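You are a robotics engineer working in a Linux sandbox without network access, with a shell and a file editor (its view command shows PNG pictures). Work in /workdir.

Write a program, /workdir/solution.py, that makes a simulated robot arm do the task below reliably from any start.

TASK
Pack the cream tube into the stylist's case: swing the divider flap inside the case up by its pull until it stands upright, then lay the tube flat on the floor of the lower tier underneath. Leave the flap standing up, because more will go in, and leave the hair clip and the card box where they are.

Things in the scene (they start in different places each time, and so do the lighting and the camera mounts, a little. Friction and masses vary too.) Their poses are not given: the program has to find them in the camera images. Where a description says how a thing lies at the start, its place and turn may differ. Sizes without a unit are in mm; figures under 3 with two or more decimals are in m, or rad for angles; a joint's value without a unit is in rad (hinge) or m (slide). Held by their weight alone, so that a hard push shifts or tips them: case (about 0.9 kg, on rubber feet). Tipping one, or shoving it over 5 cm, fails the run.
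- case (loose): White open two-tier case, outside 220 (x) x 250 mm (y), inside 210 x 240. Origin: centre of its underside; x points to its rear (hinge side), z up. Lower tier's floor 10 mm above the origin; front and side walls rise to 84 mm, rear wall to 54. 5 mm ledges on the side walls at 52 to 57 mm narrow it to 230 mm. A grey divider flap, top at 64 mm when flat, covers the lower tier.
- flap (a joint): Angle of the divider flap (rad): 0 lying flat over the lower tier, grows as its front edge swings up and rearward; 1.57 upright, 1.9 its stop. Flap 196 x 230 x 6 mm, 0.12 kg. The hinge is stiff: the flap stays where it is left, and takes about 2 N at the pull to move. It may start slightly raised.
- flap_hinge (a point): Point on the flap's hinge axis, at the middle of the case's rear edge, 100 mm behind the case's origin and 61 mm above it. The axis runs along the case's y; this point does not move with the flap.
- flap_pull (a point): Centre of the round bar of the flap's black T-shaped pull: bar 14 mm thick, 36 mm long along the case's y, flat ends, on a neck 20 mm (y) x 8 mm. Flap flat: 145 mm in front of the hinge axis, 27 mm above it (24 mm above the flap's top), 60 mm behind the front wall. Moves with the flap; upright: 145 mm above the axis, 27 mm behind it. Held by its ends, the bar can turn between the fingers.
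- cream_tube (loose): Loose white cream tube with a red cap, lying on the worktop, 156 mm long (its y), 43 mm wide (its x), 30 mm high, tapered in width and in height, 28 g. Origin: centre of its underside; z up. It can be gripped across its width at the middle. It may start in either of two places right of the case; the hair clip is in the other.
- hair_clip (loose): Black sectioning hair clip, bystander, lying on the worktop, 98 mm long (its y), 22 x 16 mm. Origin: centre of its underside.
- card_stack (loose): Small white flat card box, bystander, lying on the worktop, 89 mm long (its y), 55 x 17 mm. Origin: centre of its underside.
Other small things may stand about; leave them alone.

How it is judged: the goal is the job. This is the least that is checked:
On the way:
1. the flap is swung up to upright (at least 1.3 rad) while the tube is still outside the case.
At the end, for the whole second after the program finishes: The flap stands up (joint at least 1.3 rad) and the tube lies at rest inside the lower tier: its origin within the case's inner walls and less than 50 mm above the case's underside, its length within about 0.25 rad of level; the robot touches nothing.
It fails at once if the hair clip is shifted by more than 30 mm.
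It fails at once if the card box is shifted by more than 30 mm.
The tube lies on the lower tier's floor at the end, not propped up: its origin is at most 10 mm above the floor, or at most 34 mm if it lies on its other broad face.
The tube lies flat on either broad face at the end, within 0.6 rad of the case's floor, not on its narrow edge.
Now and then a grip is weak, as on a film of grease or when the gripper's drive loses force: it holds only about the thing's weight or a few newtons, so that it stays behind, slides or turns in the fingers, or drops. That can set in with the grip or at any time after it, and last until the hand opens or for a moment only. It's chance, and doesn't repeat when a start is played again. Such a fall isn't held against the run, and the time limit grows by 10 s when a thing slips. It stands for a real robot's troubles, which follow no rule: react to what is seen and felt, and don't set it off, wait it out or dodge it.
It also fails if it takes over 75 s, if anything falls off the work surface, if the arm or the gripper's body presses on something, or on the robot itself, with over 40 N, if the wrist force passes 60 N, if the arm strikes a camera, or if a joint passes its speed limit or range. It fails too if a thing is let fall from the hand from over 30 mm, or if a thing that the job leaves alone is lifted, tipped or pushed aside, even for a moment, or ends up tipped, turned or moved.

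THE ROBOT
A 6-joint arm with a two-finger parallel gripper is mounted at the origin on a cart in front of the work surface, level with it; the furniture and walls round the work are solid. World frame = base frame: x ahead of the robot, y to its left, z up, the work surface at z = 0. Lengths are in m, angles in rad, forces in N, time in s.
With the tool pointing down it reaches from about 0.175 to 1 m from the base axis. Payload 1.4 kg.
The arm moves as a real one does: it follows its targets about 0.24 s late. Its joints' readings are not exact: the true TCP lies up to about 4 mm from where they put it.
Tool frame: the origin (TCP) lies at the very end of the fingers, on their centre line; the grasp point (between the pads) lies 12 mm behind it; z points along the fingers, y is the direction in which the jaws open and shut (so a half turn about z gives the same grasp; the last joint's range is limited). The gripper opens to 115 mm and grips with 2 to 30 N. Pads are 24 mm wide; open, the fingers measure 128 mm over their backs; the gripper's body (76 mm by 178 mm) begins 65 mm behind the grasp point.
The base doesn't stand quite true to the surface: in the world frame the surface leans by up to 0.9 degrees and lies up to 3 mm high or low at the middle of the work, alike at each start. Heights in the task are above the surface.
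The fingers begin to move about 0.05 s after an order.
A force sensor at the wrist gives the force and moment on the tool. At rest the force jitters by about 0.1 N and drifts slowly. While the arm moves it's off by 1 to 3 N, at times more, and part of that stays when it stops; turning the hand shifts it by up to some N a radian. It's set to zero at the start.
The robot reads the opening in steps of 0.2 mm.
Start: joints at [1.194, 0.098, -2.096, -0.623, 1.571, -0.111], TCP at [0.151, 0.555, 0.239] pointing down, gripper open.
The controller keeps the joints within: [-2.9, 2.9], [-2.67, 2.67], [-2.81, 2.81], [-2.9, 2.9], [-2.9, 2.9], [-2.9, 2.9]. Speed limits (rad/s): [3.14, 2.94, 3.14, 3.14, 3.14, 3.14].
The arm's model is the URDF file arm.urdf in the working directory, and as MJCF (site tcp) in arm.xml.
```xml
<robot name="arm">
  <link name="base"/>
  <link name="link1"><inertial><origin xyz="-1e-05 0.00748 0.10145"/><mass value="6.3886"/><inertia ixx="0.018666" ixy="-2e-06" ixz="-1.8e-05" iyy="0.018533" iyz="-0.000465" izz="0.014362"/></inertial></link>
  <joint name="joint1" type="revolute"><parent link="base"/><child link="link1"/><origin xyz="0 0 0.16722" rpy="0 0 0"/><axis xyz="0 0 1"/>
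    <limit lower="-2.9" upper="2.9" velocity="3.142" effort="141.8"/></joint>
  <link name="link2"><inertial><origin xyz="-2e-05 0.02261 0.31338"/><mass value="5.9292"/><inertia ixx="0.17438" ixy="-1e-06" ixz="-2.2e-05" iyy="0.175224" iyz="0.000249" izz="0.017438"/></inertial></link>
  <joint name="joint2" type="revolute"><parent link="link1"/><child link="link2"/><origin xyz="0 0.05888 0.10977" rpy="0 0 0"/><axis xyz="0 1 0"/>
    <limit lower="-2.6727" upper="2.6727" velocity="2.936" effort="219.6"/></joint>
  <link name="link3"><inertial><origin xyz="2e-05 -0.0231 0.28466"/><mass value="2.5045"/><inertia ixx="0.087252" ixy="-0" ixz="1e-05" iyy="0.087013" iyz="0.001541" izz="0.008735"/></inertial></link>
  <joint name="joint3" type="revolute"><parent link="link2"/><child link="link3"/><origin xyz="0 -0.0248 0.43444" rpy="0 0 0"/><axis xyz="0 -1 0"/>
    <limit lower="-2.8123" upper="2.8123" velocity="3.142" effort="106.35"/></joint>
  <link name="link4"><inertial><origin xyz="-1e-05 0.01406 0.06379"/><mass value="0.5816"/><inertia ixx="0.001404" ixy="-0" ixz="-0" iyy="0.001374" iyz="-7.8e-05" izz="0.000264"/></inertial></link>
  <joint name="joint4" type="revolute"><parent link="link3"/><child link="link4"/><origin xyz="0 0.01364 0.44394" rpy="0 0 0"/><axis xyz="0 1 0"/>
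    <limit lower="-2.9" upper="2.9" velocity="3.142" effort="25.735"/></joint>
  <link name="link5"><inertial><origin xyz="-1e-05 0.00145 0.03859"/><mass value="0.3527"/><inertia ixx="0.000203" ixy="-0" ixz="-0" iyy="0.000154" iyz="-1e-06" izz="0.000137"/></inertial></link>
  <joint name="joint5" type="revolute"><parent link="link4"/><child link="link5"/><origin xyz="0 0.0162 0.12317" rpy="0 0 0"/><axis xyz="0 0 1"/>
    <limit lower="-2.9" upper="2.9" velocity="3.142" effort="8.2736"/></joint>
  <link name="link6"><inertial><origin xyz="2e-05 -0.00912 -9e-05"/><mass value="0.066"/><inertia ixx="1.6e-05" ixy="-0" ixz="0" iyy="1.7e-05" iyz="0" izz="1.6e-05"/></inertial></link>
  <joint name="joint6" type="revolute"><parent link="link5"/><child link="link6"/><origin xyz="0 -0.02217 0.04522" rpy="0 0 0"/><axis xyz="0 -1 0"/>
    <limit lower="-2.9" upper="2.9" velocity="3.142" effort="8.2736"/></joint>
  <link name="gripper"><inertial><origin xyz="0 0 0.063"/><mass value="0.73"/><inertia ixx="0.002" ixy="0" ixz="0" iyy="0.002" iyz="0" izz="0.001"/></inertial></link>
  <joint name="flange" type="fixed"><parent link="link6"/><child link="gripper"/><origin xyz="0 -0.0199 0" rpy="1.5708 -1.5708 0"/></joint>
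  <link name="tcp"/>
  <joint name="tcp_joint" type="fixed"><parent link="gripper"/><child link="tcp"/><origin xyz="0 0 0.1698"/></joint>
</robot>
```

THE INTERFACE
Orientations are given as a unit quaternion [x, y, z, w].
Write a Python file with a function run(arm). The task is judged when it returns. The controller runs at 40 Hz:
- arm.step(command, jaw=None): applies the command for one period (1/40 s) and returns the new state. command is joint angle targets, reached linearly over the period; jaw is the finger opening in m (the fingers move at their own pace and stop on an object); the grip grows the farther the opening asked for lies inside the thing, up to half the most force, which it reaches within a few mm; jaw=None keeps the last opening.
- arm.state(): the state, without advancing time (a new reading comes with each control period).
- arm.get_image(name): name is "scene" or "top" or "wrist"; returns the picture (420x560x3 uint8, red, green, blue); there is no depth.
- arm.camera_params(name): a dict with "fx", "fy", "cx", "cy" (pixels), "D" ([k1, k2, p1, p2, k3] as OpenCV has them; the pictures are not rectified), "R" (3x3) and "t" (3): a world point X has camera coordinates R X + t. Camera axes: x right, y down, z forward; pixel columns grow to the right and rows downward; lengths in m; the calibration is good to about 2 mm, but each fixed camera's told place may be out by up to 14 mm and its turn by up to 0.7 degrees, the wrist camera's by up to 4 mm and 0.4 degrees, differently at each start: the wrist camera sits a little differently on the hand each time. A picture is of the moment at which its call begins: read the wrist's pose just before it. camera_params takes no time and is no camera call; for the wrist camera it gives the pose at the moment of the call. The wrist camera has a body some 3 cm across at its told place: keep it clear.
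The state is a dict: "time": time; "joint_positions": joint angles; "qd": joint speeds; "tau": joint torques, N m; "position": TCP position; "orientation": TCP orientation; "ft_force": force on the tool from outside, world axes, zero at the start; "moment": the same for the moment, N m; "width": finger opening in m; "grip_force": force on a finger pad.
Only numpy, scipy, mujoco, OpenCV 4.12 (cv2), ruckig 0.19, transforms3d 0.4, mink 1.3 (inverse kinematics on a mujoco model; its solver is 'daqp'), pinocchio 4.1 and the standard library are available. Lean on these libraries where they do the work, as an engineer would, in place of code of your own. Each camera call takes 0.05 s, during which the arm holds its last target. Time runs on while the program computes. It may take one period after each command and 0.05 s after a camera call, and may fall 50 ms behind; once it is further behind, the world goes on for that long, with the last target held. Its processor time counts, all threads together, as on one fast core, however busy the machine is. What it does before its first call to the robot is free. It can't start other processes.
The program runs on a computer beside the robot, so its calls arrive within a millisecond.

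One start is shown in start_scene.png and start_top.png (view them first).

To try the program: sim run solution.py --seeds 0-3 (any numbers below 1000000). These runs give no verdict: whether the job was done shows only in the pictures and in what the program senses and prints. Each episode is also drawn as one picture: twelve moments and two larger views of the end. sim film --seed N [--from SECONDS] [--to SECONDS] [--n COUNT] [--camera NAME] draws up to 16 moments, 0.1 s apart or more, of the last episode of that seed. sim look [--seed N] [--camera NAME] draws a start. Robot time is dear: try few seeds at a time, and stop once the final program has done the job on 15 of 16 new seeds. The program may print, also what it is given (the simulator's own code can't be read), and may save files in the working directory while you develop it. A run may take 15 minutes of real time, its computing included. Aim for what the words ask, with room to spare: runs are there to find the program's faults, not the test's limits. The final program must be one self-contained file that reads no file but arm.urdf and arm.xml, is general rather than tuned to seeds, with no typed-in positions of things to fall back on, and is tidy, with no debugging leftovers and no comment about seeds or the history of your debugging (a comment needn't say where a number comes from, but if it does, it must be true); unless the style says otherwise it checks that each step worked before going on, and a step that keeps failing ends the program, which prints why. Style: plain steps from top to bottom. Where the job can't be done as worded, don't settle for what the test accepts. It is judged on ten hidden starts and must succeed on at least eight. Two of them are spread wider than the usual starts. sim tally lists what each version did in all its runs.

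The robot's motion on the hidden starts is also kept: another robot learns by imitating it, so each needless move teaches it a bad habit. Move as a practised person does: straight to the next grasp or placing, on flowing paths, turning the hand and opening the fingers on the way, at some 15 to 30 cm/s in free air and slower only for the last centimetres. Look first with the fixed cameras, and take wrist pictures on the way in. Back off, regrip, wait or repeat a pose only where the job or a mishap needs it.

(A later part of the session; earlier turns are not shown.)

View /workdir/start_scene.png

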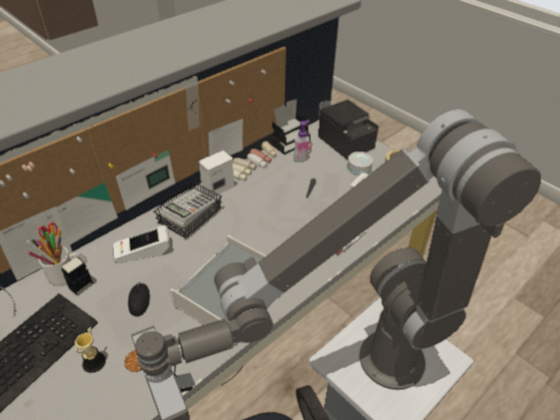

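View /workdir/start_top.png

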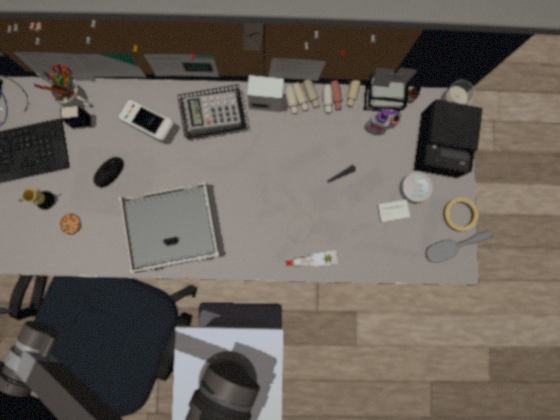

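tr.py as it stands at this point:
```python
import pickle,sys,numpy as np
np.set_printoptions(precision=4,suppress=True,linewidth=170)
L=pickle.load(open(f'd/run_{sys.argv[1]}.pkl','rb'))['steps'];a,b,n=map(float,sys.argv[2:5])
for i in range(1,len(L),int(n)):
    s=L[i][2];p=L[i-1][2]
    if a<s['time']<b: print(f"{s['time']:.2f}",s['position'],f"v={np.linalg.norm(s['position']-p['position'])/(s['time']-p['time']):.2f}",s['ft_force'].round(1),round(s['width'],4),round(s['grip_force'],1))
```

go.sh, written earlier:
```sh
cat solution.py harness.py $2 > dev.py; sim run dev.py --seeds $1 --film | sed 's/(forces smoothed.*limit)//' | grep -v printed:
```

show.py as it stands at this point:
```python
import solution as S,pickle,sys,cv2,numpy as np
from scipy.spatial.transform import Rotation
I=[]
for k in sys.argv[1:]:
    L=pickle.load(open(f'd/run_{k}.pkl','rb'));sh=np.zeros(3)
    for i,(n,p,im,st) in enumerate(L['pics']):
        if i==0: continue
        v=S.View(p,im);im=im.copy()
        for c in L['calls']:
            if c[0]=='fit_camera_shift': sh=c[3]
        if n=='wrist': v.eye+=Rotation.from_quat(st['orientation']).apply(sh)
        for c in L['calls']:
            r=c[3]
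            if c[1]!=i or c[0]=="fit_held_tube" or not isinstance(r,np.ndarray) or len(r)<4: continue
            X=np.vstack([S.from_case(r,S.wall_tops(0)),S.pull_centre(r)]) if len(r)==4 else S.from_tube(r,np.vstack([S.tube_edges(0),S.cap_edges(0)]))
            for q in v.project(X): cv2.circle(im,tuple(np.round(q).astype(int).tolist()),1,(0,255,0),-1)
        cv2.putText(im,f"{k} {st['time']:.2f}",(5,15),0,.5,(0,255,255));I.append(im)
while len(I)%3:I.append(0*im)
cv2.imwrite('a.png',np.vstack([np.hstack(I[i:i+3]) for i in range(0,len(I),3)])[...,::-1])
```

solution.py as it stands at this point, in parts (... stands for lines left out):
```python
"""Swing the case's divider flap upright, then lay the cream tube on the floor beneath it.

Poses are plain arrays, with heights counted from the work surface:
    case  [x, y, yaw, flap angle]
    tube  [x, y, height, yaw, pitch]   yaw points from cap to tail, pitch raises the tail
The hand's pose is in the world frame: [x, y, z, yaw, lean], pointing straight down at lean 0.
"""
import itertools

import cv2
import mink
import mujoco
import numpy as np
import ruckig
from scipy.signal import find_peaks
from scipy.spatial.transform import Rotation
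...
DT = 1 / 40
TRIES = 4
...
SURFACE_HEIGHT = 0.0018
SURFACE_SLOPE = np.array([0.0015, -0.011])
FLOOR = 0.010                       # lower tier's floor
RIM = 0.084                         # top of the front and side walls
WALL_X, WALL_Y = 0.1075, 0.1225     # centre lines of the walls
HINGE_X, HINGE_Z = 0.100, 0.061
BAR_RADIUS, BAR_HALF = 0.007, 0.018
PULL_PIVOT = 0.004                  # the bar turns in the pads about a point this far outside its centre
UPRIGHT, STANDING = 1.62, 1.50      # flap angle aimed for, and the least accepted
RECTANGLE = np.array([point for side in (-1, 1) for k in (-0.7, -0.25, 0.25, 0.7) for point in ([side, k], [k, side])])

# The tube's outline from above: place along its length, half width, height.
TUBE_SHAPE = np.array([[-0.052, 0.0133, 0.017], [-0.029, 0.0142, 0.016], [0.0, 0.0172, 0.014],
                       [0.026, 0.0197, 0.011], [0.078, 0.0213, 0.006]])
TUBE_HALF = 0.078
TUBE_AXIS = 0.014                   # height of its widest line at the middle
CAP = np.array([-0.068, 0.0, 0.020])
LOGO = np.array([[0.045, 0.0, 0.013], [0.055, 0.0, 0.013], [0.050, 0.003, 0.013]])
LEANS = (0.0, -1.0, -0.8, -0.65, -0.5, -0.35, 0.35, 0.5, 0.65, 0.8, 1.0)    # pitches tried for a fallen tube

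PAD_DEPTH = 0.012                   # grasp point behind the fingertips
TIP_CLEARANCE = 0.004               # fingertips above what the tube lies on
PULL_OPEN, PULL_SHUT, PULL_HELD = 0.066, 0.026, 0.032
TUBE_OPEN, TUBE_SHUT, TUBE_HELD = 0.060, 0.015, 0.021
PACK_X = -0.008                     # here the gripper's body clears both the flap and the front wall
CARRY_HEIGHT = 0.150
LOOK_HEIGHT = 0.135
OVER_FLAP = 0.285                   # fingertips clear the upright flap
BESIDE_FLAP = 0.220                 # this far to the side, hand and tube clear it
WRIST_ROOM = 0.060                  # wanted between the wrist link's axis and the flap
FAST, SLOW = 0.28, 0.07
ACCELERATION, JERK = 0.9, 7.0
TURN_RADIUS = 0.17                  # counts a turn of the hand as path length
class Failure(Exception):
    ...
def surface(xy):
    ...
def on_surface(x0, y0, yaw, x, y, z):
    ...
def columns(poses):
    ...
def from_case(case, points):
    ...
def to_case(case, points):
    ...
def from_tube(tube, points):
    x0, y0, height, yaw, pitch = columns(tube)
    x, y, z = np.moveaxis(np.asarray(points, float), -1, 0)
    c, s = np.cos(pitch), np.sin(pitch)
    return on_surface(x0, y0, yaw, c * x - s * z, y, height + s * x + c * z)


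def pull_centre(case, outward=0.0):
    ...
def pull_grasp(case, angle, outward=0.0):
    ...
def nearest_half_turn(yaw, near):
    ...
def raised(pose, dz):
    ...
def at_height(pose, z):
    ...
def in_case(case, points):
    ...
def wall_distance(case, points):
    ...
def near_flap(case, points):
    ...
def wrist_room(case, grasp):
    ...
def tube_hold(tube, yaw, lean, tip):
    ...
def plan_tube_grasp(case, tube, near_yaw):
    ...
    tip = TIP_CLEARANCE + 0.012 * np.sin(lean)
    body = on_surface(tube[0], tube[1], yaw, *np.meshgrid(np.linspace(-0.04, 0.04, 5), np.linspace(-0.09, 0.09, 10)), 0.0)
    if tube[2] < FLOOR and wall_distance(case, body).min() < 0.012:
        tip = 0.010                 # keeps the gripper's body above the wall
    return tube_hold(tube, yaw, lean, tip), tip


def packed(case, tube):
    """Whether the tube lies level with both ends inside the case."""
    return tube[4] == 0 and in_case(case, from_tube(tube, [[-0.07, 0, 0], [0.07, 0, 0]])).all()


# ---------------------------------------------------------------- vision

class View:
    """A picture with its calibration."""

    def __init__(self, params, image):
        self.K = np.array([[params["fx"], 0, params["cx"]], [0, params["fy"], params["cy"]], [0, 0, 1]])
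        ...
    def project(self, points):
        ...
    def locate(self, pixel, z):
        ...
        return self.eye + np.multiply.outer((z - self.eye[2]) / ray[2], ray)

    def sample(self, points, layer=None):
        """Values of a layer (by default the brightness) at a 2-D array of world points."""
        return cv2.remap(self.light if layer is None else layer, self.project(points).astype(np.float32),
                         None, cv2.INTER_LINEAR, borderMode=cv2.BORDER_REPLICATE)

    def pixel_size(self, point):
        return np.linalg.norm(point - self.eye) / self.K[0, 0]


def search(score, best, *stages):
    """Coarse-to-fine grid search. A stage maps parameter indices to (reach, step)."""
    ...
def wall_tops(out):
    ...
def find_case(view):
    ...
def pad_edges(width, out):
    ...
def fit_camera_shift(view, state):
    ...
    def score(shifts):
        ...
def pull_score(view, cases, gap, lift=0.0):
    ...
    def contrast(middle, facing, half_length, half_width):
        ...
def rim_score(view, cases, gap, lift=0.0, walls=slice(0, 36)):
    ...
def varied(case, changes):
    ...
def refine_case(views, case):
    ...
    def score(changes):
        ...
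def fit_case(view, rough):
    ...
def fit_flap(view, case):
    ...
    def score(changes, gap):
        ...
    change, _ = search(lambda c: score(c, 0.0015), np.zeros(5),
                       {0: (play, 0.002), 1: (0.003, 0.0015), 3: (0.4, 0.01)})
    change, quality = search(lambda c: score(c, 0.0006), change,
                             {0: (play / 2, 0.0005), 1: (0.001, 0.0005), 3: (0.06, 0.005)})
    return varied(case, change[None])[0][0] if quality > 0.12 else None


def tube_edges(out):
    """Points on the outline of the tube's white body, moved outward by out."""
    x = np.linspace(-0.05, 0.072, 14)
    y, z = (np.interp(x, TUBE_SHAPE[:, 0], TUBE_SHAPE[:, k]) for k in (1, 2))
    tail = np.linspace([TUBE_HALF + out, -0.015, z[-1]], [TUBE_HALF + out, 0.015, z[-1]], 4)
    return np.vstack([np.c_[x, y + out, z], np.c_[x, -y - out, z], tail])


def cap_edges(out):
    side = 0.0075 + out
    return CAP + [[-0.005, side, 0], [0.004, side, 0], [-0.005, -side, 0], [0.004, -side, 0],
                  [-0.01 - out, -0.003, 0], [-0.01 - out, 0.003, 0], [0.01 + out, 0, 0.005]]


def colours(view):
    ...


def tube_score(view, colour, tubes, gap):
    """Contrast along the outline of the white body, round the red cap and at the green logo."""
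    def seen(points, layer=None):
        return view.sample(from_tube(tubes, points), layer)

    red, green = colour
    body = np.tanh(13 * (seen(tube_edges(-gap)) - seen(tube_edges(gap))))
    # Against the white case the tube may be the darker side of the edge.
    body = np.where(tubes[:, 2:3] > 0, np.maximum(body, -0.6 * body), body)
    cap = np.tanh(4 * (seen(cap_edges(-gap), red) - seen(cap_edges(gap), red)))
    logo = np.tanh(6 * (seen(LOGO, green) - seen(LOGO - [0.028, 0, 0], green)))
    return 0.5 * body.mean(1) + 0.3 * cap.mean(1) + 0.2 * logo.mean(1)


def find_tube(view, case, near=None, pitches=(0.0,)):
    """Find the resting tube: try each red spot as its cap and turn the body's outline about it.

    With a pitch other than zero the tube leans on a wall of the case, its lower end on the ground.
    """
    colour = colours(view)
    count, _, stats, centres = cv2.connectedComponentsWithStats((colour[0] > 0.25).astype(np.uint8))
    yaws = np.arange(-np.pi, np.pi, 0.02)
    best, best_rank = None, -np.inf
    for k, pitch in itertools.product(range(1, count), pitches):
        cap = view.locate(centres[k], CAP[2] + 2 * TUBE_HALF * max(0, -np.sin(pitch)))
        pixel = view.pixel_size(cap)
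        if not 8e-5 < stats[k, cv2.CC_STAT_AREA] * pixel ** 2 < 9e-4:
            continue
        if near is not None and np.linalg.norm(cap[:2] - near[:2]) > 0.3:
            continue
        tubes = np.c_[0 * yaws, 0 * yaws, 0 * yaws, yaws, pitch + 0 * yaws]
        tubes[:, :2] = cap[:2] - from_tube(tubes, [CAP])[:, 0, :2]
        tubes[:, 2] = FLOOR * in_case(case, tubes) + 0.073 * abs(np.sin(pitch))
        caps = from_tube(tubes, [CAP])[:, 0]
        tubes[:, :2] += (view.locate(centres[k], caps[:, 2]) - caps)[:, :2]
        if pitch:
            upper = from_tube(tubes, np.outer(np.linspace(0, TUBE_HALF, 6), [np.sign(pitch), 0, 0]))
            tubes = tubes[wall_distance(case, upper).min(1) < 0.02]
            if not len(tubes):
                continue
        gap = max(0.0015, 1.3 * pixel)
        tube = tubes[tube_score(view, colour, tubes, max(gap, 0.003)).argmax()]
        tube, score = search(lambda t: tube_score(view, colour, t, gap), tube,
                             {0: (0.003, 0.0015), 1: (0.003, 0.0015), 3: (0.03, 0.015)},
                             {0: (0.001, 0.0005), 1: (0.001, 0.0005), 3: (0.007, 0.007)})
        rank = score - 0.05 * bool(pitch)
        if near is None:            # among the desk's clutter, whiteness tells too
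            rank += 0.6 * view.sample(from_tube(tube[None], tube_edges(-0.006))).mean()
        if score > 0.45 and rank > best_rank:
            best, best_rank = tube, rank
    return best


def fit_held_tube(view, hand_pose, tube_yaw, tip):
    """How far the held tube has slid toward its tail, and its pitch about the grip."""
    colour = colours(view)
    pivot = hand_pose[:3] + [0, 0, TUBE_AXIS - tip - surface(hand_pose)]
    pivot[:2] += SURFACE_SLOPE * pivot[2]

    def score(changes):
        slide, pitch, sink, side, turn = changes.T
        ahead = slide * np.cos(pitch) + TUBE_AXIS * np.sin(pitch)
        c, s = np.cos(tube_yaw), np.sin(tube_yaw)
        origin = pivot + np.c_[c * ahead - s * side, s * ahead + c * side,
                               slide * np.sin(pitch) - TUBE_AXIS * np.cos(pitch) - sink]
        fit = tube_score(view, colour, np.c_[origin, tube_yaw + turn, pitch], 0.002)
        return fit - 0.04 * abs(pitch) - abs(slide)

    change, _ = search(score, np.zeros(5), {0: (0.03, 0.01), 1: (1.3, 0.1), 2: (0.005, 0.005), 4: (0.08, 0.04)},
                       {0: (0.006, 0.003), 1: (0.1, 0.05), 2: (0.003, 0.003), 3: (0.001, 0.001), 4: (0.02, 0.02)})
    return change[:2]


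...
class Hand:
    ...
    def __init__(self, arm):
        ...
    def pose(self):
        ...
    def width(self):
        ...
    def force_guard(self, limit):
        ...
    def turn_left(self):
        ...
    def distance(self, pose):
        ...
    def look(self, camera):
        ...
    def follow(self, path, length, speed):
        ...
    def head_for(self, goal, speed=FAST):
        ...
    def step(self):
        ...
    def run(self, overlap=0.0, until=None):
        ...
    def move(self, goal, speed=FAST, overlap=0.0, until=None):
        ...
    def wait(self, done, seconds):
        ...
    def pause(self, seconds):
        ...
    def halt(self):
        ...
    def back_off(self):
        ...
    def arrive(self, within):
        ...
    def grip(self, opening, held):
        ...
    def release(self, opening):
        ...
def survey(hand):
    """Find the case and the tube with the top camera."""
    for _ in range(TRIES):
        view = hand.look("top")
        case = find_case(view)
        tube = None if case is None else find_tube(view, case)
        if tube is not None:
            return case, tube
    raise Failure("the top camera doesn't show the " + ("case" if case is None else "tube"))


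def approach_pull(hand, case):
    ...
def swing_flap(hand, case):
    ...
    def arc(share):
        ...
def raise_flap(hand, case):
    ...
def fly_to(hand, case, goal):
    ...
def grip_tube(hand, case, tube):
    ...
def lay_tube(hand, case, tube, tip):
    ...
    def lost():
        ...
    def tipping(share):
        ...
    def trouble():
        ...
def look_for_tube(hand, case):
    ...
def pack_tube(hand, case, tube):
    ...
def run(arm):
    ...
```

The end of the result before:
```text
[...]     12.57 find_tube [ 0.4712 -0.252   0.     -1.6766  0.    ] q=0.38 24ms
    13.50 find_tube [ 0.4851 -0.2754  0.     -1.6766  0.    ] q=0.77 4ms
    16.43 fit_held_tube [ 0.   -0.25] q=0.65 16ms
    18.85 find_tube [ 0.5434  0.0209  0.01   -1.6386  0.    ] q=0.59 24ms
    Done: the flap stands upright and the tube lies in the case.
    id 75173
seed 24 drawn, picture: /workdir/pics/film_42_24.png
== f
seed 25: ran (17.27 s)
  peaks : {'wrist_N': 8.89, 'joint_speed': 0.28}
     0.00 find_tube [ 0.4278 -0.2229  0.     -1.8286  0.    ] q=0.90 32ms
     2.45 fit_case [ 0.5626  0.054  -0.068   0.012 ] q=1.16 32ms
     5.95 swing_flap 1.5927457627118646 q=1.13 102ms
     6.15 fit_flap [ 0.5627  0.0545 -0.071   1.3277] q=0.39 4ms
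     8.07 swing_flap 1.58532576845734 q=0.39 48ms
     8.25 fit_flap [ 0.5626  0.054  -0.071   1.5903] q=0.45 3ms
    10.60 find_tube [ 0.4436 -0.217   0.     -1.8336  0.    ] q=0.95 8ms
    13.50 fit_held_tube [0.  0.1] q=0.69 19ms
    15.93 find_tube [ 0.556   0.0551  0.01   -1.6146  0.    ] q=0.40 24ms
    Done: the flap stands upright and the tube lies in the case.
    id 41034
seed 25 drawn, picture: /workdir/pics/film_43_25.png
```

```bash
cd /workdir; python3 show.py 75173; mk(){ cat > f_$1.py <<E
_T=[None]
def _fault(s,jaw):
    if _T[0] is None and jaw==$2 and s['grip_force']>10: _T[0]=s['time']
    if _T[0] and $3<=s['time']-_T[0]<$3+$4 and jaw==$2: return $5
    return jaw
E
}
for t in 1.75 2.0 2.25 2.6; do mk g TUBE_SHUT $t 0.15 0.04; echo == $t; sh go.sh 24 f_g.py | grep -Ev "shift|_case|flap |refine|1 run"; cp d/run_75173.pkl d/run_g$t.pkl; done
```

View /workdir/a.png

```text
== 1.75
seed 24: ran (20.2 s)
  peaks : {'wrist_N': 5.47, 'joint_speed': 0.34}
     0.00 find_tube [ 0.4615 -0.4071  0.     -1.3966  0.    ] q=0.66 20ms
     8.68 find_tube [ 0.4758 -0.4276  0.     -1.3896  0.    ] q=0.80 7ms
    12.85 find_tube [ 0.5145 -0.1865  0.025  -1.3566 -0.35  ] q=0.39 36ms
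    13.72 find_tube [ 0.5225 -0.1959  0.     -1.1686  0.    ] q=0.52 27ms
    16.43 fit_held_tube [0.006 0.15 ] q=0.66 16ms
    18.85 find_tube [ 0.5436  0.0164  0.01   -1.6516  0.    ] q=0.57 27ms
    id 75173
seed 24 drawn, picture: /workdir/pics/film_44_24.png
== 2.0
seed 24: ran (15.02 s)
  peaks : {'wrist_N': 5.47, 'joint_speed': 0.23}
     0.00 find_tube [ 0.4615 -0.4071  0.     -1.3966  0.    ] q=0.66 20ms
     8.68 find_tube [ 0.4758 -0.4276  0.     -1.3896  0.    ] q=0.80 7ms
    12.18 fit_held_tube [0.004 0.3  ] q=0.68 15ms
    13.68 find_tube [ 0.5952 -0.0002  0.01   -0.7616  0.    ] q=0.50 20ms
    id 75173
seed 24 drawn, picture: /workdir/pics/film_45_24.png
== 2.25
seed 24: ran (15.3 s)
  peaks : {'wrist_N': 5.47, 'joint_speed': 0.23}
     0.00 find_tube [ 0.4615 -0.4071  0.     -1.3966  0.    ] q=0.66 16ms
     8.68 find_tube [ 0.4758 -0.4276  0.     -1.3896  0.    ] q=0.80 8ms
    12.18 fit_held_tube [-0.003  0.1  ] q=0.65 16ms
    13.95 find_tube [ 0.5404 -0.022   0.01   -1.6016  0.    ] q=0.50 20ms
    id 75173
seed 24 drawn, picture: /workdir/pics/film_46_24.png
== 2.6
seed 24: ran (15.67 s)
  peaks : {'wrist_N': 5.47, 'joint_speed': 0.23}
     0.00 find_tube [ 0.4615 -0.4071  0.     -1.3966  0.    ] q=0.66 20ms
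     8.68 find_tube [ 0.4758 -0.4276  0.     -1.3896  0.    ] q=0.80 8ms
    12.18 fit_held_tube [-0.003  0.1  ] q=0.65 12ms
    14.32 find_tube [ 0.5475  0.0115  0.01   -1.7836  0.    ] q=0.61 20ms
    id 75173
seed 24 drawn, picture: /workdir/pics/film_47_24.png
```

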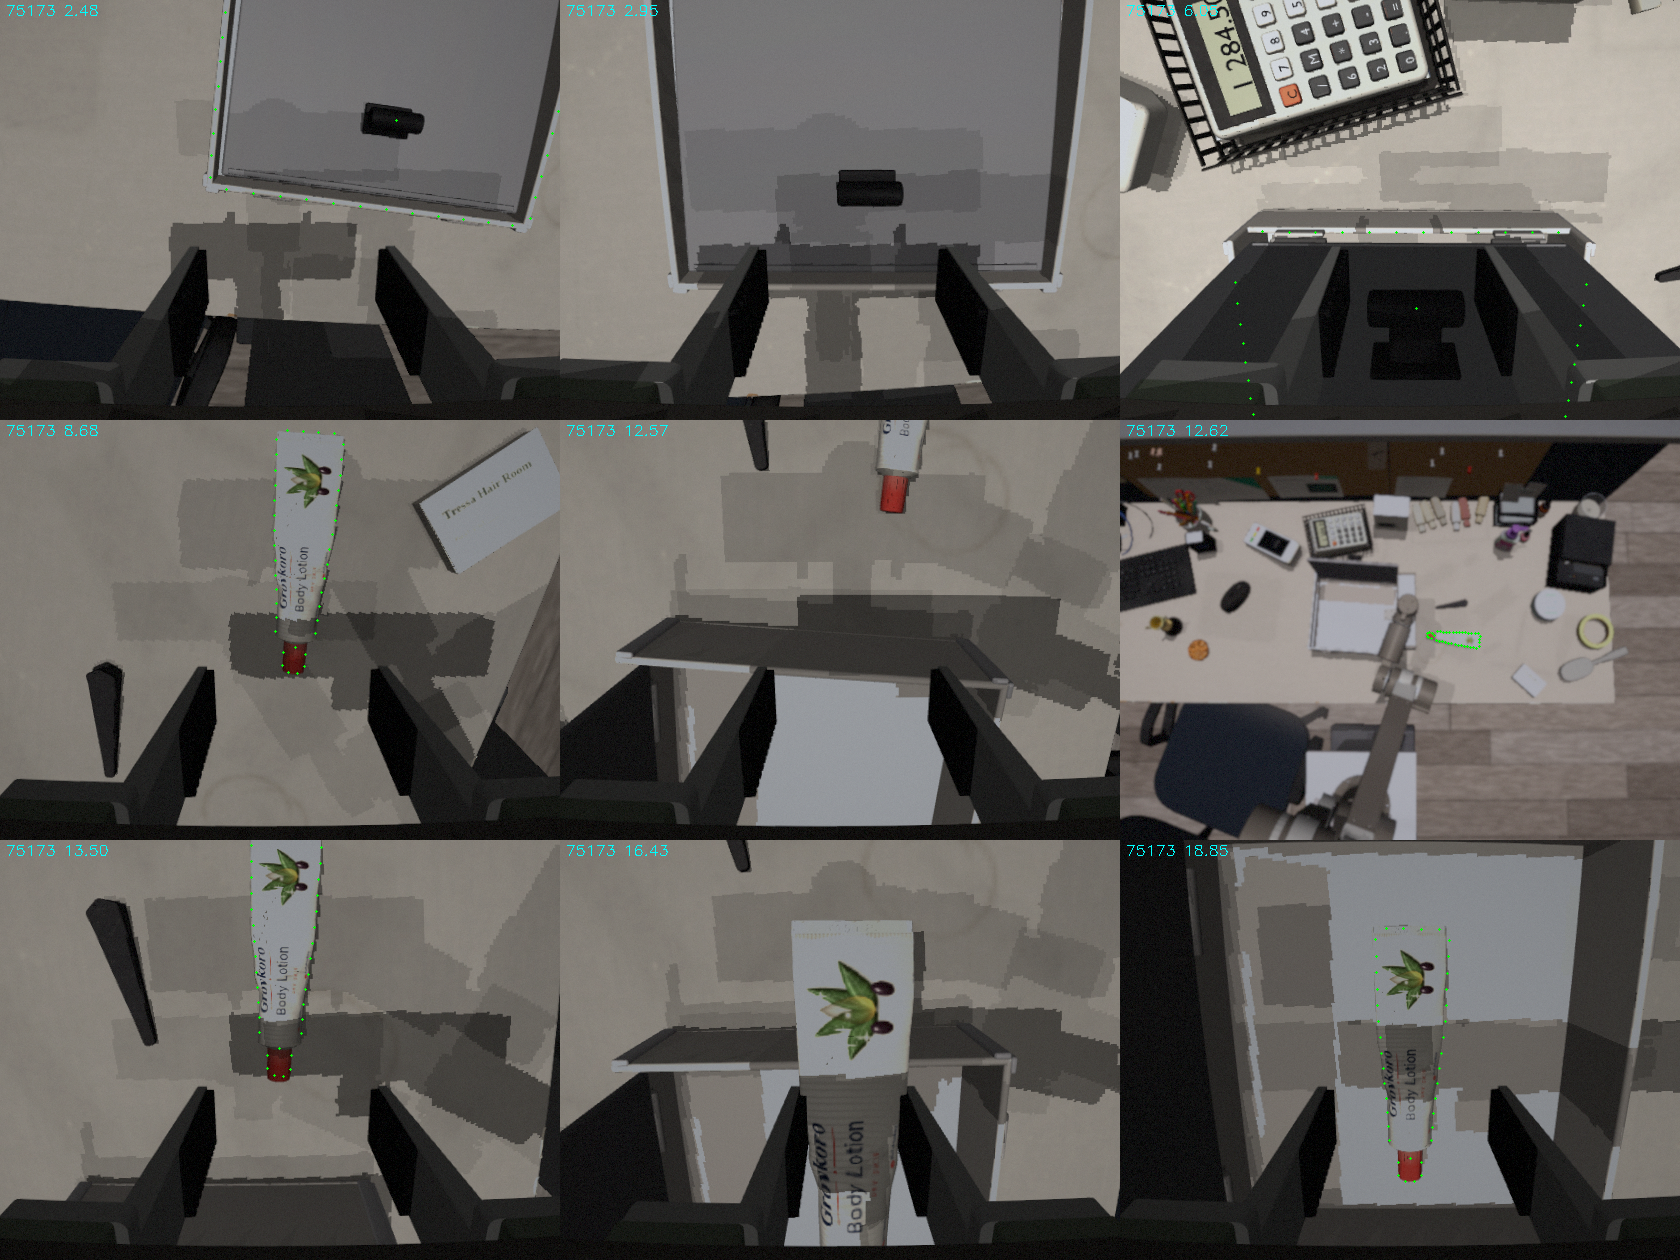

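```bash
cd /workdir; sed -i 's/if i==0: continue/if i<int(__import__("os").environ.get("FROM",1)): continue/' show.py
mk(){ cat > f_$1.py <<E
_T=[None]
def _fault(s,jaw):
    if _T[0] is None and jaw==$2 and s['grip_force']>10: _T[0]=s['time']
    if _T[0] and $3<=s['time']-_T[0]<$3+$4 and jaw==$2: return $5
    return jaw
E
}
for t in 1.84 1.91; do mk g TUBE_SHUT $t 0.1 0.04; echo == $t; sh go.sh 24 f_g.py | grep -Ev "shift|_case|_flap |refine|1 run"; cp d/run_75173.pkl d/run_g$t.pkl; done;  FROM=5 python3 show.py g1.75 g2.0 g1.84 g1.91
```

View /workdir/a.png

```text
== 1.84
seed 24: ran (20.8 s)
  peaks : {'wrist_N': 5.47, 'joint_speed': 0.63}
     0.00 find_tube [ 0.4615 -0.4071  0.     -1.3966  0.    ] q=0.66 20ms
     8.68 find_tube [ 0.4758 -0.4276  0.     -1.3896  0.    ] q=0.80 8ms
    12.18 fit_held_tube [ 0.007 -0.45 ] q=0.37 19ms
    13.47 find_tube [ 0.5056 -0.1546  0.     -0.4486  0.    ] q=0.37 36ms
    14.53 find_tube [ 0.507  -0.1535  0.     -0.4366  0.    ] q=0.91 7ms
    17.07 fit_held_tube [0. 0.] q=0.66 16ms
    19.45 find_tube [ 0.5437  0.0182  0.01   -1.6466  0.    ] q=0.57 22ms
    Done: the flap stands upright and the tube lies in the case.
    id 75173
seed 24 drawn, picture: /workdir/pics/film_48_24.png
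== 1.91
seed 24: ran (30.52 s)
  peaks : {'wrist_N': 59.76, 'joint_speed': 0.52}
     0.00 find_tube [ 0.4615 -0.4071  0.     -1.3966  0.    ] q=0.66 20ms
     8.68 find_tube [ 0.4758 -0.4276  0.     -1.3896  0.    ] q=0.80 8ms
    12.18 fit_held_tube [ 0.03 -0.5 ] q=0.54 16ms
    13.50 find_tube [ 0.5518 -0.1192  0.0614 -1.3296 -1.    ] q=0.30 48ms
    15.10 find_tube [ 0.548  -0.1318  0.0442 -1.5116 -0.65  ] q=0.42 44ms
    18.00 fit_held_tube [0.  1.1] q=0.38 20ms
    21.43 find_tube [0.5666 0.1305 0.0624 1.2264 0.8   ] q=0.59 24ms
    23.27 find_tube [0.6046 0.1115 0.035  0.5634 0.35  ] q=0.35 24ms
    25.12 find_tube [0.6046 0.1079 0.045  0.5804 0.5   ] q=0.39 27ms
    28.43 find_tube [ 0.5498  0.0097  0.01   -1.5936  0.    ] q=0.47 52ms
    29.18 find_tube [ 0.5793  0.0928  0.0714 -2.5196 -1.    ] q=0.46 36ms
    Stopped: the tube still doesn't lie flat in the case
    id 75173
seed 24 drawn, picture: /workdir/pics/film_49_24.png
```

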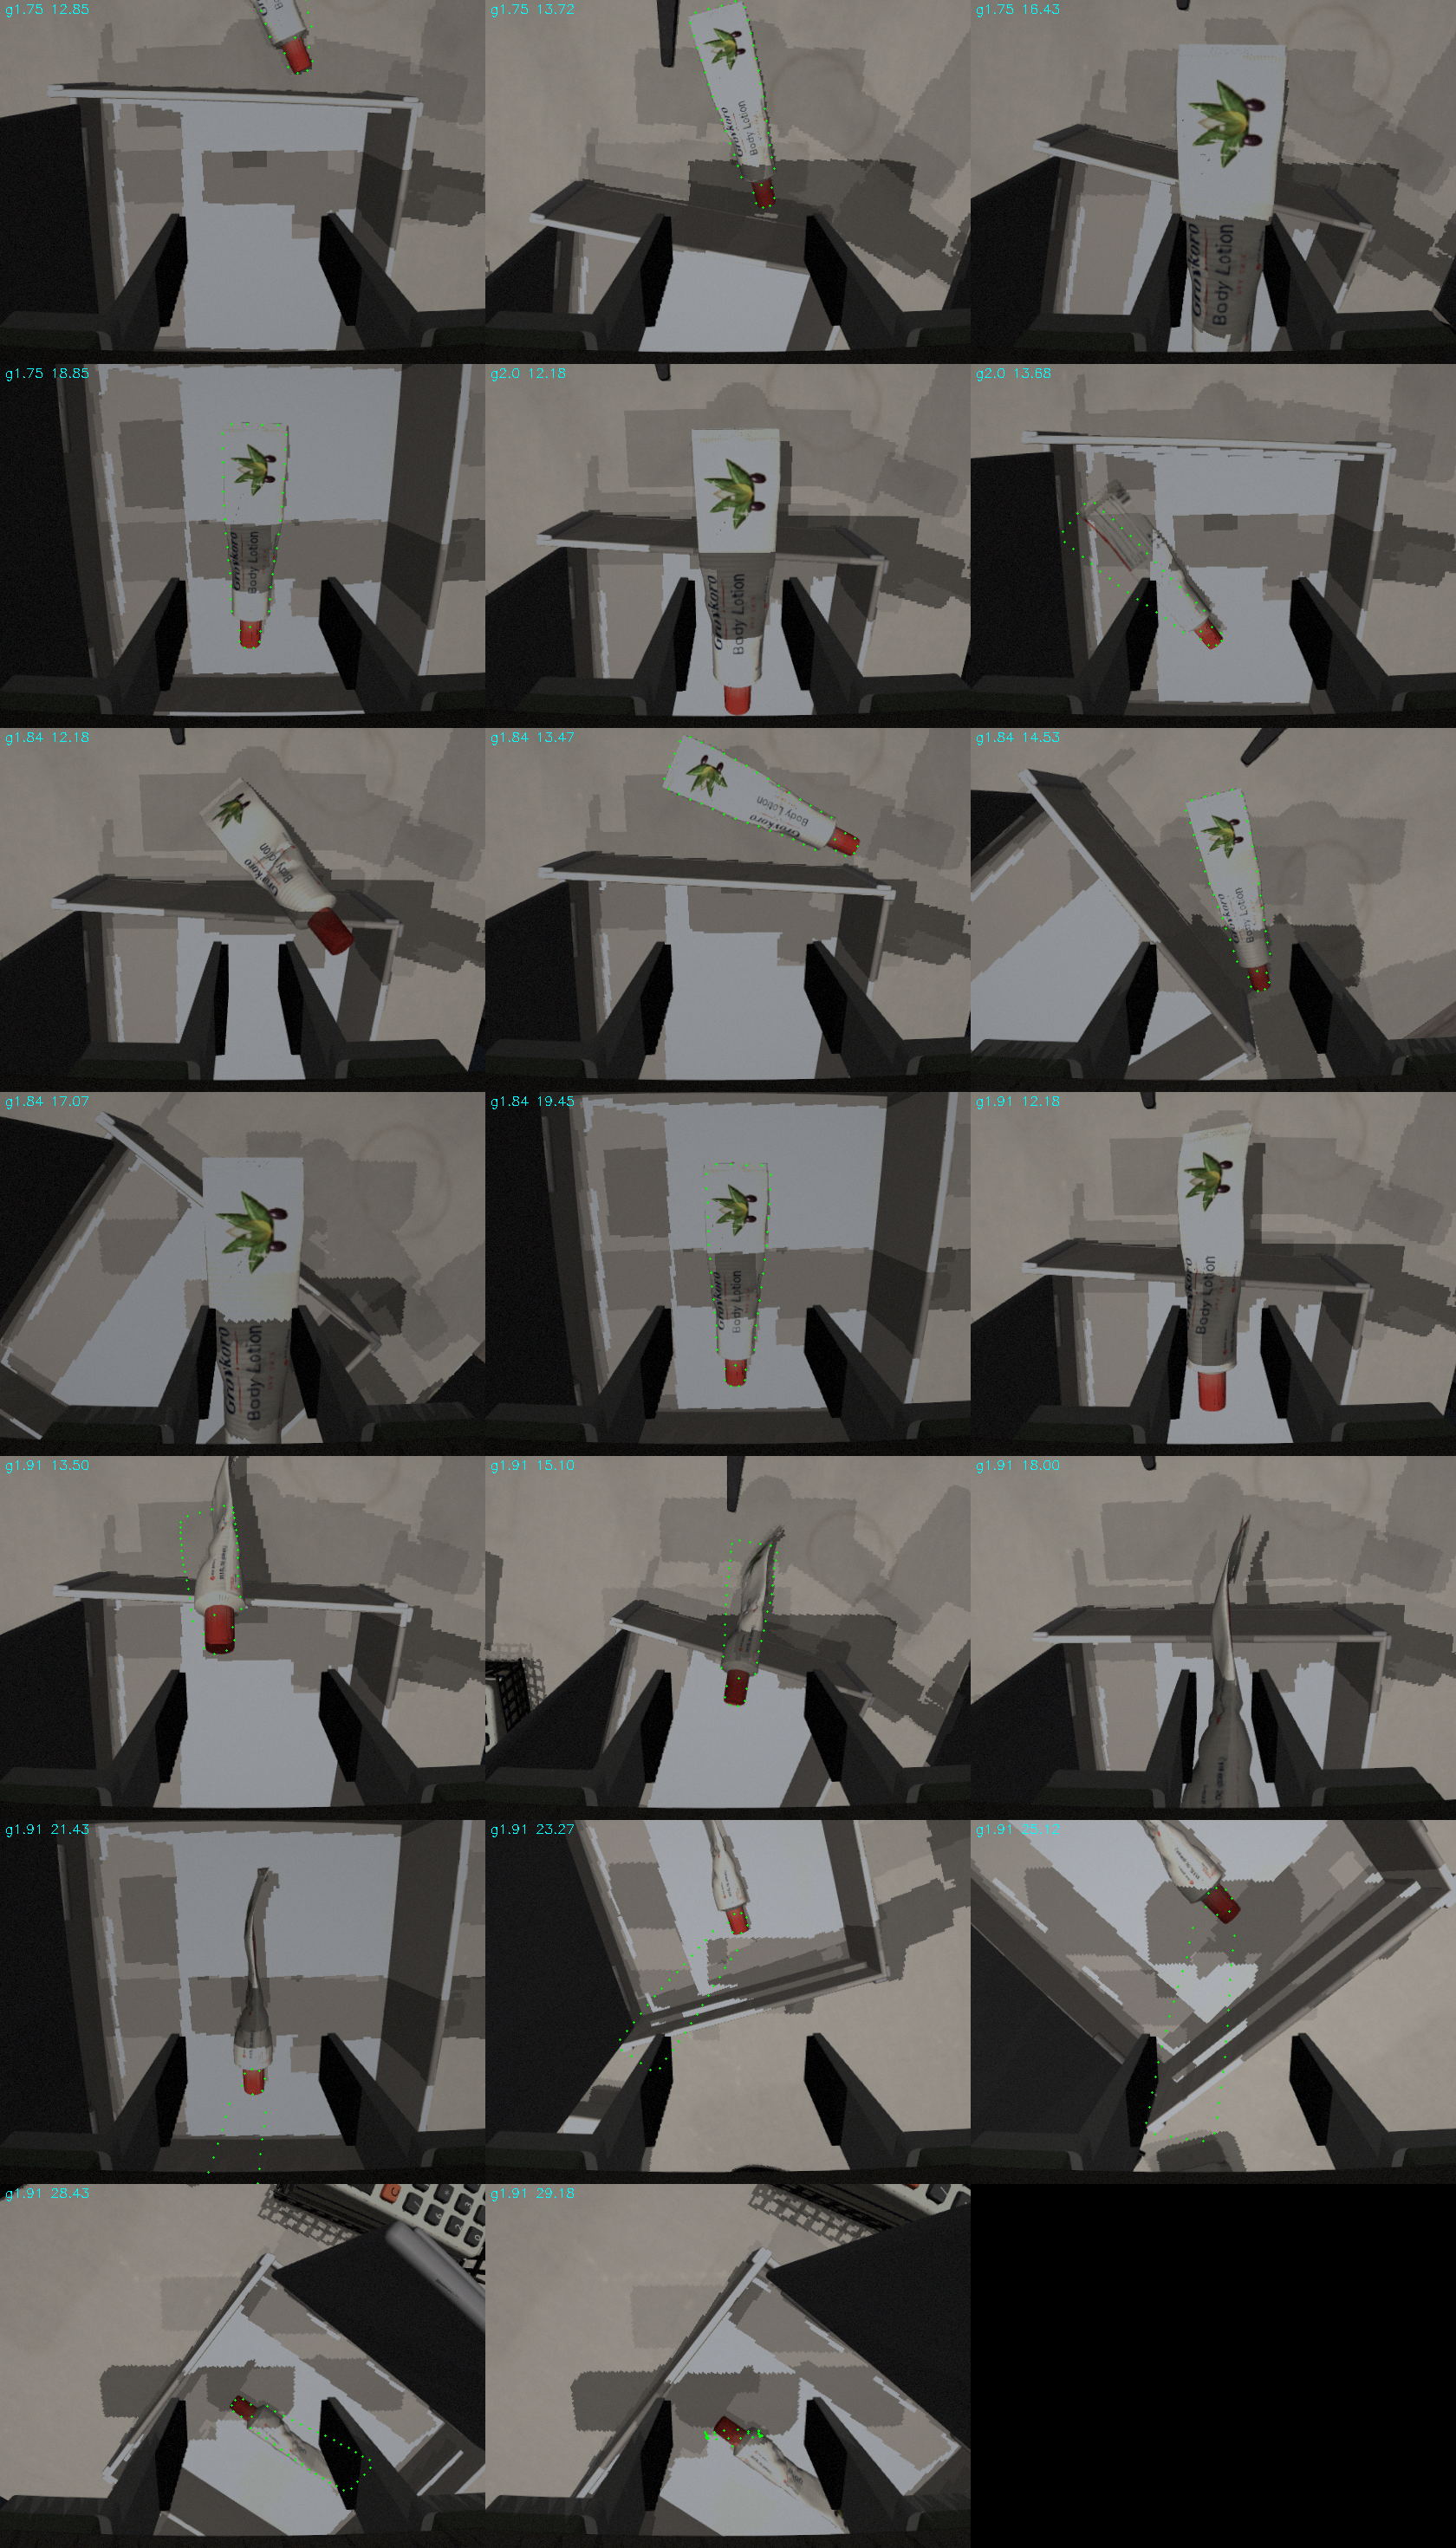

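```bash
cd /workdir; python3 tr.py g1.91 16.5 19 20; cp solution.py v1.py; python3 - <<'E'
s=open('solution.py').read()
def rep(a,b):
    global s
    assert a in s,a
    s=s.replace(a,b)
def cut(a,b,new):
    global s
    s=s[:s.index(a)]+new+s[s.index(b):]
rep("    tube  [x, y, height, yaw, pitch]   yaw points from cap to tail, pitch raises the tail","    tube  [x, y, height, yaw, pitch, roll]: yaw points from cap to tail, pitch raises the tail,\n          roll is 0 on a broad face and ON_EDGE on a narrow one")
cut("# The tube's outline from above","TUBE_HALF =","""# The tube's cross-sections: place along its length, half width, half thickness, height of the centre.
TUBE_SHAPE = np.array([[-0.052, 0.0133, 0.013, 0.017], [-0.029, 0.0142, 0.011, 0.016],
                       [0.0, 0.0172, 0.003, 0.014], [0.026, 0.0197, 0.002, 0.011],
                       [0.078, 0.0213, 0.002, 0.006]])
""")
cut("LEANS = ","\nPAD_DEPTH =","""ON_EDGE = np.pi / 2
FLAT = [(0.0, 0.0)]                 # pitch and roll of the tube as it starts, and as it may lie after a fall
FALLEN = list(itertools.product((0.0, -0.95, -0.8, -0.65, -0.5, -0.35, 0.35, 0.5, 0.65, 0.8, 0.95), (0.0, ON_EDGE)))
""")
rep("x0, y0, height, yaw, pitch = columns(tube)","x0, y0, height, yaw, pitch, _ = columns(tube)")
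cut("def packed","# ---------------------------------------------------------------- vision",'''def can_rest(case, tubes):
    """Whether these tubes stay out of the case's walls and, if pitched, have a wall to lean on."""
    axis = from_tube(tubes, np.linspace([-0.07, 0, TUBE_AXIS], [0.07, 0, TUBE_AXIS], 29))
    room = np.hypot(wall_distance(case, axis), np.maximum(axis[..., 2] - RIM, 0))
    upper_half = np.where(tubes[:, 4] > 0, room[:, 14:].min(1), room[:, :15].min(1))
    return (room.min(1) > 0.003) & ((tubes[:, 4] == 0) | (upper_half < 0.025))


def on_floor(case, tube):
    return tube[4] == 0 and in_case(case, tube)


''')
cut("def tube_edges","def cap_edges",'''def tube_edges(view, tubes, out):
    """World points on the outline of the tubes' white body as the view sees it, moved outward by out."""
    x = np.linspace(-0.05, 0.072, 14)
    width, thickness, z = (np.interp(x, TUBE_SHAPE[:, 0], TUBE_SHAPE[:, k]) for k in (1, 2, 3))
    on_edge = tubes[:, 5:] > 0
    z = np.where(on_edge, width, z)
    width, thickness = np.where(on_edge, thickness, width), np.where(on_edge, width, thickness)
    frame = from_tube(tubes, [[0, 0, TUBE_AXIS], [0, 1, TUBE_AXIS], [0, 0, TUBE_AXIS + 1]])
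    sight = ((frame[:, 1:] - frame[:, :1]) * (view.eye - frame[:, :1])).sum(2)
    s, c = (sight / np.linalg.norm(sight, axis=1, keepdims=True)).T[..., None]
    half = np.hypot(width * c, thickness * s)
    across = np.hstack([half + out, -half - out, half[:, -1:] * np.linspace(-0.7, 0.7, 4)])
    x, z = np.r_[x, x, [TUBE_HALF + out] * 4], np.hstack([z, z, z[:, [-1] * 4]])
    return from_tube(tubes, np.stack([x + 0 * z, across * c, z - across * s], -1))


''')
cut("    red, green = colour\n","    cap = np.tanh",'''    red, green = colour
    inside, outside = tube_edges(view, tubes, -gap), tube_edges(view, tubes, gap)
    body = np.tanh(13 * (view.sample(inside) - view.sample(outside))) * view.shows(outside)
    # Against the white case, or seen edge on, the tube may be the darker side of the edge.
    body = np.where(tubes[:, 2:3] + tubes[:, 5:] > 0, np.maximum(body, -0.7 * body), body)
''')
rep("0.2 * logo.mean(1)","0.2 * logo.mean(1) * (tubes[:, 5] == 0)")
rep("    def pixel_size",'''    def shows(self, points):
        pixels = self.project(points)
        return ((pixels > 0) & (pixels < self.image.shape[1::-1])).all(-1)

    def pixel_size''')
cut("def find_tube","def fit_held_tube",'''def find_tube(view, case, postures, near=None):
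    """Find the resting tube: try each red spot as its cap and turn the body's outline about it."""
    colour = colours(view)
    count, _, stats, centres = cv2.connectedComponentsWithStats((colour[0] > 0.25).astype(np.uint8))
    yaws = np.arange(-np.pi, np.pi, 0.025)
    best, best_rank = None, -np.inf
    for k, (pitch, roll) in itertools.product(range(1, count), postures):
        cap = view.locate(centres[k], CAP[2] + 0.14 * max(0, -np.sin(pitch)))
        pixel = view.pixel_size(cap)
        if not 8e-5 < stats[k, cv2.CC_STAT_AREA] * pixel ** 2 < 9e-4:
            continue
        if near is not None and np.linalg.norm(cap[:2] - near[:2]) > 0.3:
            continue
        tubes = np.outer(yaws, [0, 0, 0, 1, 0, 0]) + [0, 0, 0, 0, pitch, roll]
        tubes[:, :2] = cap[:2] - from_tube(tubes, [CAP])[:, 0, :2]
        tubes[:, 2] = FLOOR * in_case(case, tubes) + 0.073 * abs(np.sin(pitch))
        caps = from_tube(tubes, [CAP])[:, 0]
        tubes[:, :2] += (view.locate(centres[k], caps[:, 2]) - caps)[:, :2]
        tubes = tubes[can_rest(case, tubes)]
        if not len(tubes):
            continue
        gap = max(0.0015, 1.3 * pixel)
        tube = tubes[tube_score(view, colour, tubes, max(gap, 0.003)).argmax()]
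        tube, score = search(lambda t: tube_score(view, colour, t, gap), tube,
                             {0: (0.003, 0.0015), 1: (0.003, 0.0015), 3: (0.03, 0.015)},
                             {0: (0.0007, 0.0007), 1: (0.0007, 0.0007), 3: (0.007, 0.007)})
        rank = score - 0.05 * bool(pitch)
        if near is None:            # among the desk's clutter, whiteness tells too
            rank += 0.6 * view.sample(tube_edges(view, tube[None], -0.006)).mean()
        if score > 0.4 and rank > best_rank:
            best, best_rank = tube, rank
    return best


''')
rep("np.c_[origin, tube_yaw + turn, pitch]","np.c_[origin, tube_yaw + turn, pitch, roll + 0 * pitch]")
rep("def fit_held_tube(view, hand_pose, tube_yaw, tip)","def fit_held_tube(view, hand_pose, tube_yaw, roll, tip)")
rep("find_tube(view, case)\n","find_tube(view, case, FLAT)\n")
open('solution.py','w').write(s)
E
cat > t8.py <<'E'
import solution as S,pickle,sys,cv2,numpy as np,time
np.set_printoptions(precision=2,suppress=True,linewidth=170)
I=[];se=S.search
def s2(*a):
    r=se(*a);Q.append((r[1],*r[0][3:]));return r
S.search=s2
for a in sys.argv[1:]:
    k,i=a.split(':');D=pickle.load(open(f'd/run_{k}.pkl','rb'));case=[c[3] for c in D['calls'] if c[0]=='fit_flap'][-1]
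    n,p,im,st=D['pics'][int(i)];v=S.View(p,im);Q=[];t=time.time();r=S.find_tube(v,case,S.FALLEN,st['position']);t=time.time()-t
    print(a,r,round(t,3),np.array(sorted(Q)[::-1][:4]).round(2).tolist());im=im.copy()
    if r is not None:
        for q in v.project(S.tube_edges(v,r[None],0)[0]): cv2.circle(im,tuple(np.round(q).astype(int).tolist()),1,(0,255,0),-1)
    I.append(cv2.putText(im,a,(5,15),0,.5,(0,255,255)))
while len(I)%3:I.append(0*im)
cv2.imwrite('a.png',np.vstack([np.hstack(I[i:i+3]) for i in range(0,len(I),3)])[...,::-1])
E
python3 t8.py g1.75:5 g2.0:6 g1.91:6 g1.91:7 g1.91:9 g1.91:10 g1.91:12 g1.91:13 65398:-1
```

View /workdir/a.png

```text
16.95 [ 0.5468 -0.1391  0.0654] v=0.15 [ 0.4 -0.8 -0.9] 0.0251 14.3
17.45 [ 0.5402 -0.1688  0.1454] v=0.13 [-0.3 -0.4 -0.2] 0.0251 14.3
17.95 [ 0.5351 -0.1104  0.1484] v=0.26 [ 1.2 -0.6 -0. ] 0.0251 14.3
18.50 [0.5439 0.0146 0.1389] v=0.21 [1.1 0.  0.1] 0.0251 14.3
g1.75:5 [ 0.48 -0.12  0.05  2.81 -0.8   1.57] 0.088 [[0.52, 2.81, -0.8, 1.57], [0.5, 2.98, -0.8, 0.0], [0.5, 2.8, -0.65, 1.57], [0.48, 2.92, -0.65, 0.0]]
g2.0:6 [ 0.6  -0.    0.01 -0.77  0.    0.  ] 0.05 [[0.59, -0.77, 0.0, 0.0], [0.56, -0.9, 0.0, 1.57], [0.49, 0.08, 0.65, 0.0], [0.48, -0.86, 0.35, 1.57]]
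g1.91:6 [ 0.55 -0.13  0.05 -1.62 -0.8   1.57] 0.089 [[0.64, -1.62, -0.8, 1.57], [0.64, -1.6, -0.95, 1.57], [0.6, -1.63, -0.65, 1.57], [0.53, -1.35, -0.8, 0.0]]
g1.91:7 [ 0.55 -0.13  0.05 -1.63 -0.8   1.57] 0.089 [[0.63, -1.63, -0.8, 1.57], [0.61, -1.64, -0.95, 1.57], [0.6, -1.53, -0.8, 0.0], [0.56, -1.47, -0.95, 0.0]]
g1.91:9 [ 0.54  0.    0.01 -1.68  0.    1.57] 0.055 [[0.63, -1.68, 0.0, 1.57], [0.57, 0.17, 0.5, 0.0], [0.52, 0.07, 0.65, 0.0], [0.47, 0.05, 0.5, 1.57]]
g1.91:10 [ 0.54  0.    0.01 -1.66  0.    1.57] 0.055 [[0.5, -1.66, 0.0, 1.57], [0.49, 0.41, 0.5, 0.0], [0.47, 0.43, 0.5, 1.57], [0.45, 0.42, 0.65, 1.57]]
g1.91:12 [ 0.55  0.01  0.01 -1.57  0.    0.  ] 0.115 [[0.59, -1.57, 0.0, 0.0], [0.59, -1.67, 0.0, 1.57], [0.54, 2.77, -0.5, 0.0], [0.54, 2.78, -0.65, 0.0]]
g1.91:13 [ 0.54  0.01  0.01 -1.67  0.    1.57] 0.076 [[0.57, -1.67, 0.0, 1.57], [0.55, -1.38, 0.0, 0.0], [0.53, 2.78, -0.65, 0.0], [0.51, 2.76, -0.5, 0.0]]
65398:-1 [ 0.47  0.01  0.01 -1.45  0.    0.  ] 0.054 [[0.69, -1.45, 0.0, 0.0], [0.51, 0.25, 0.5, 0.0], [0.46, 0.07, 0.65, 0.0], [0.45, -2.43, 0.5, 1.57]]
```

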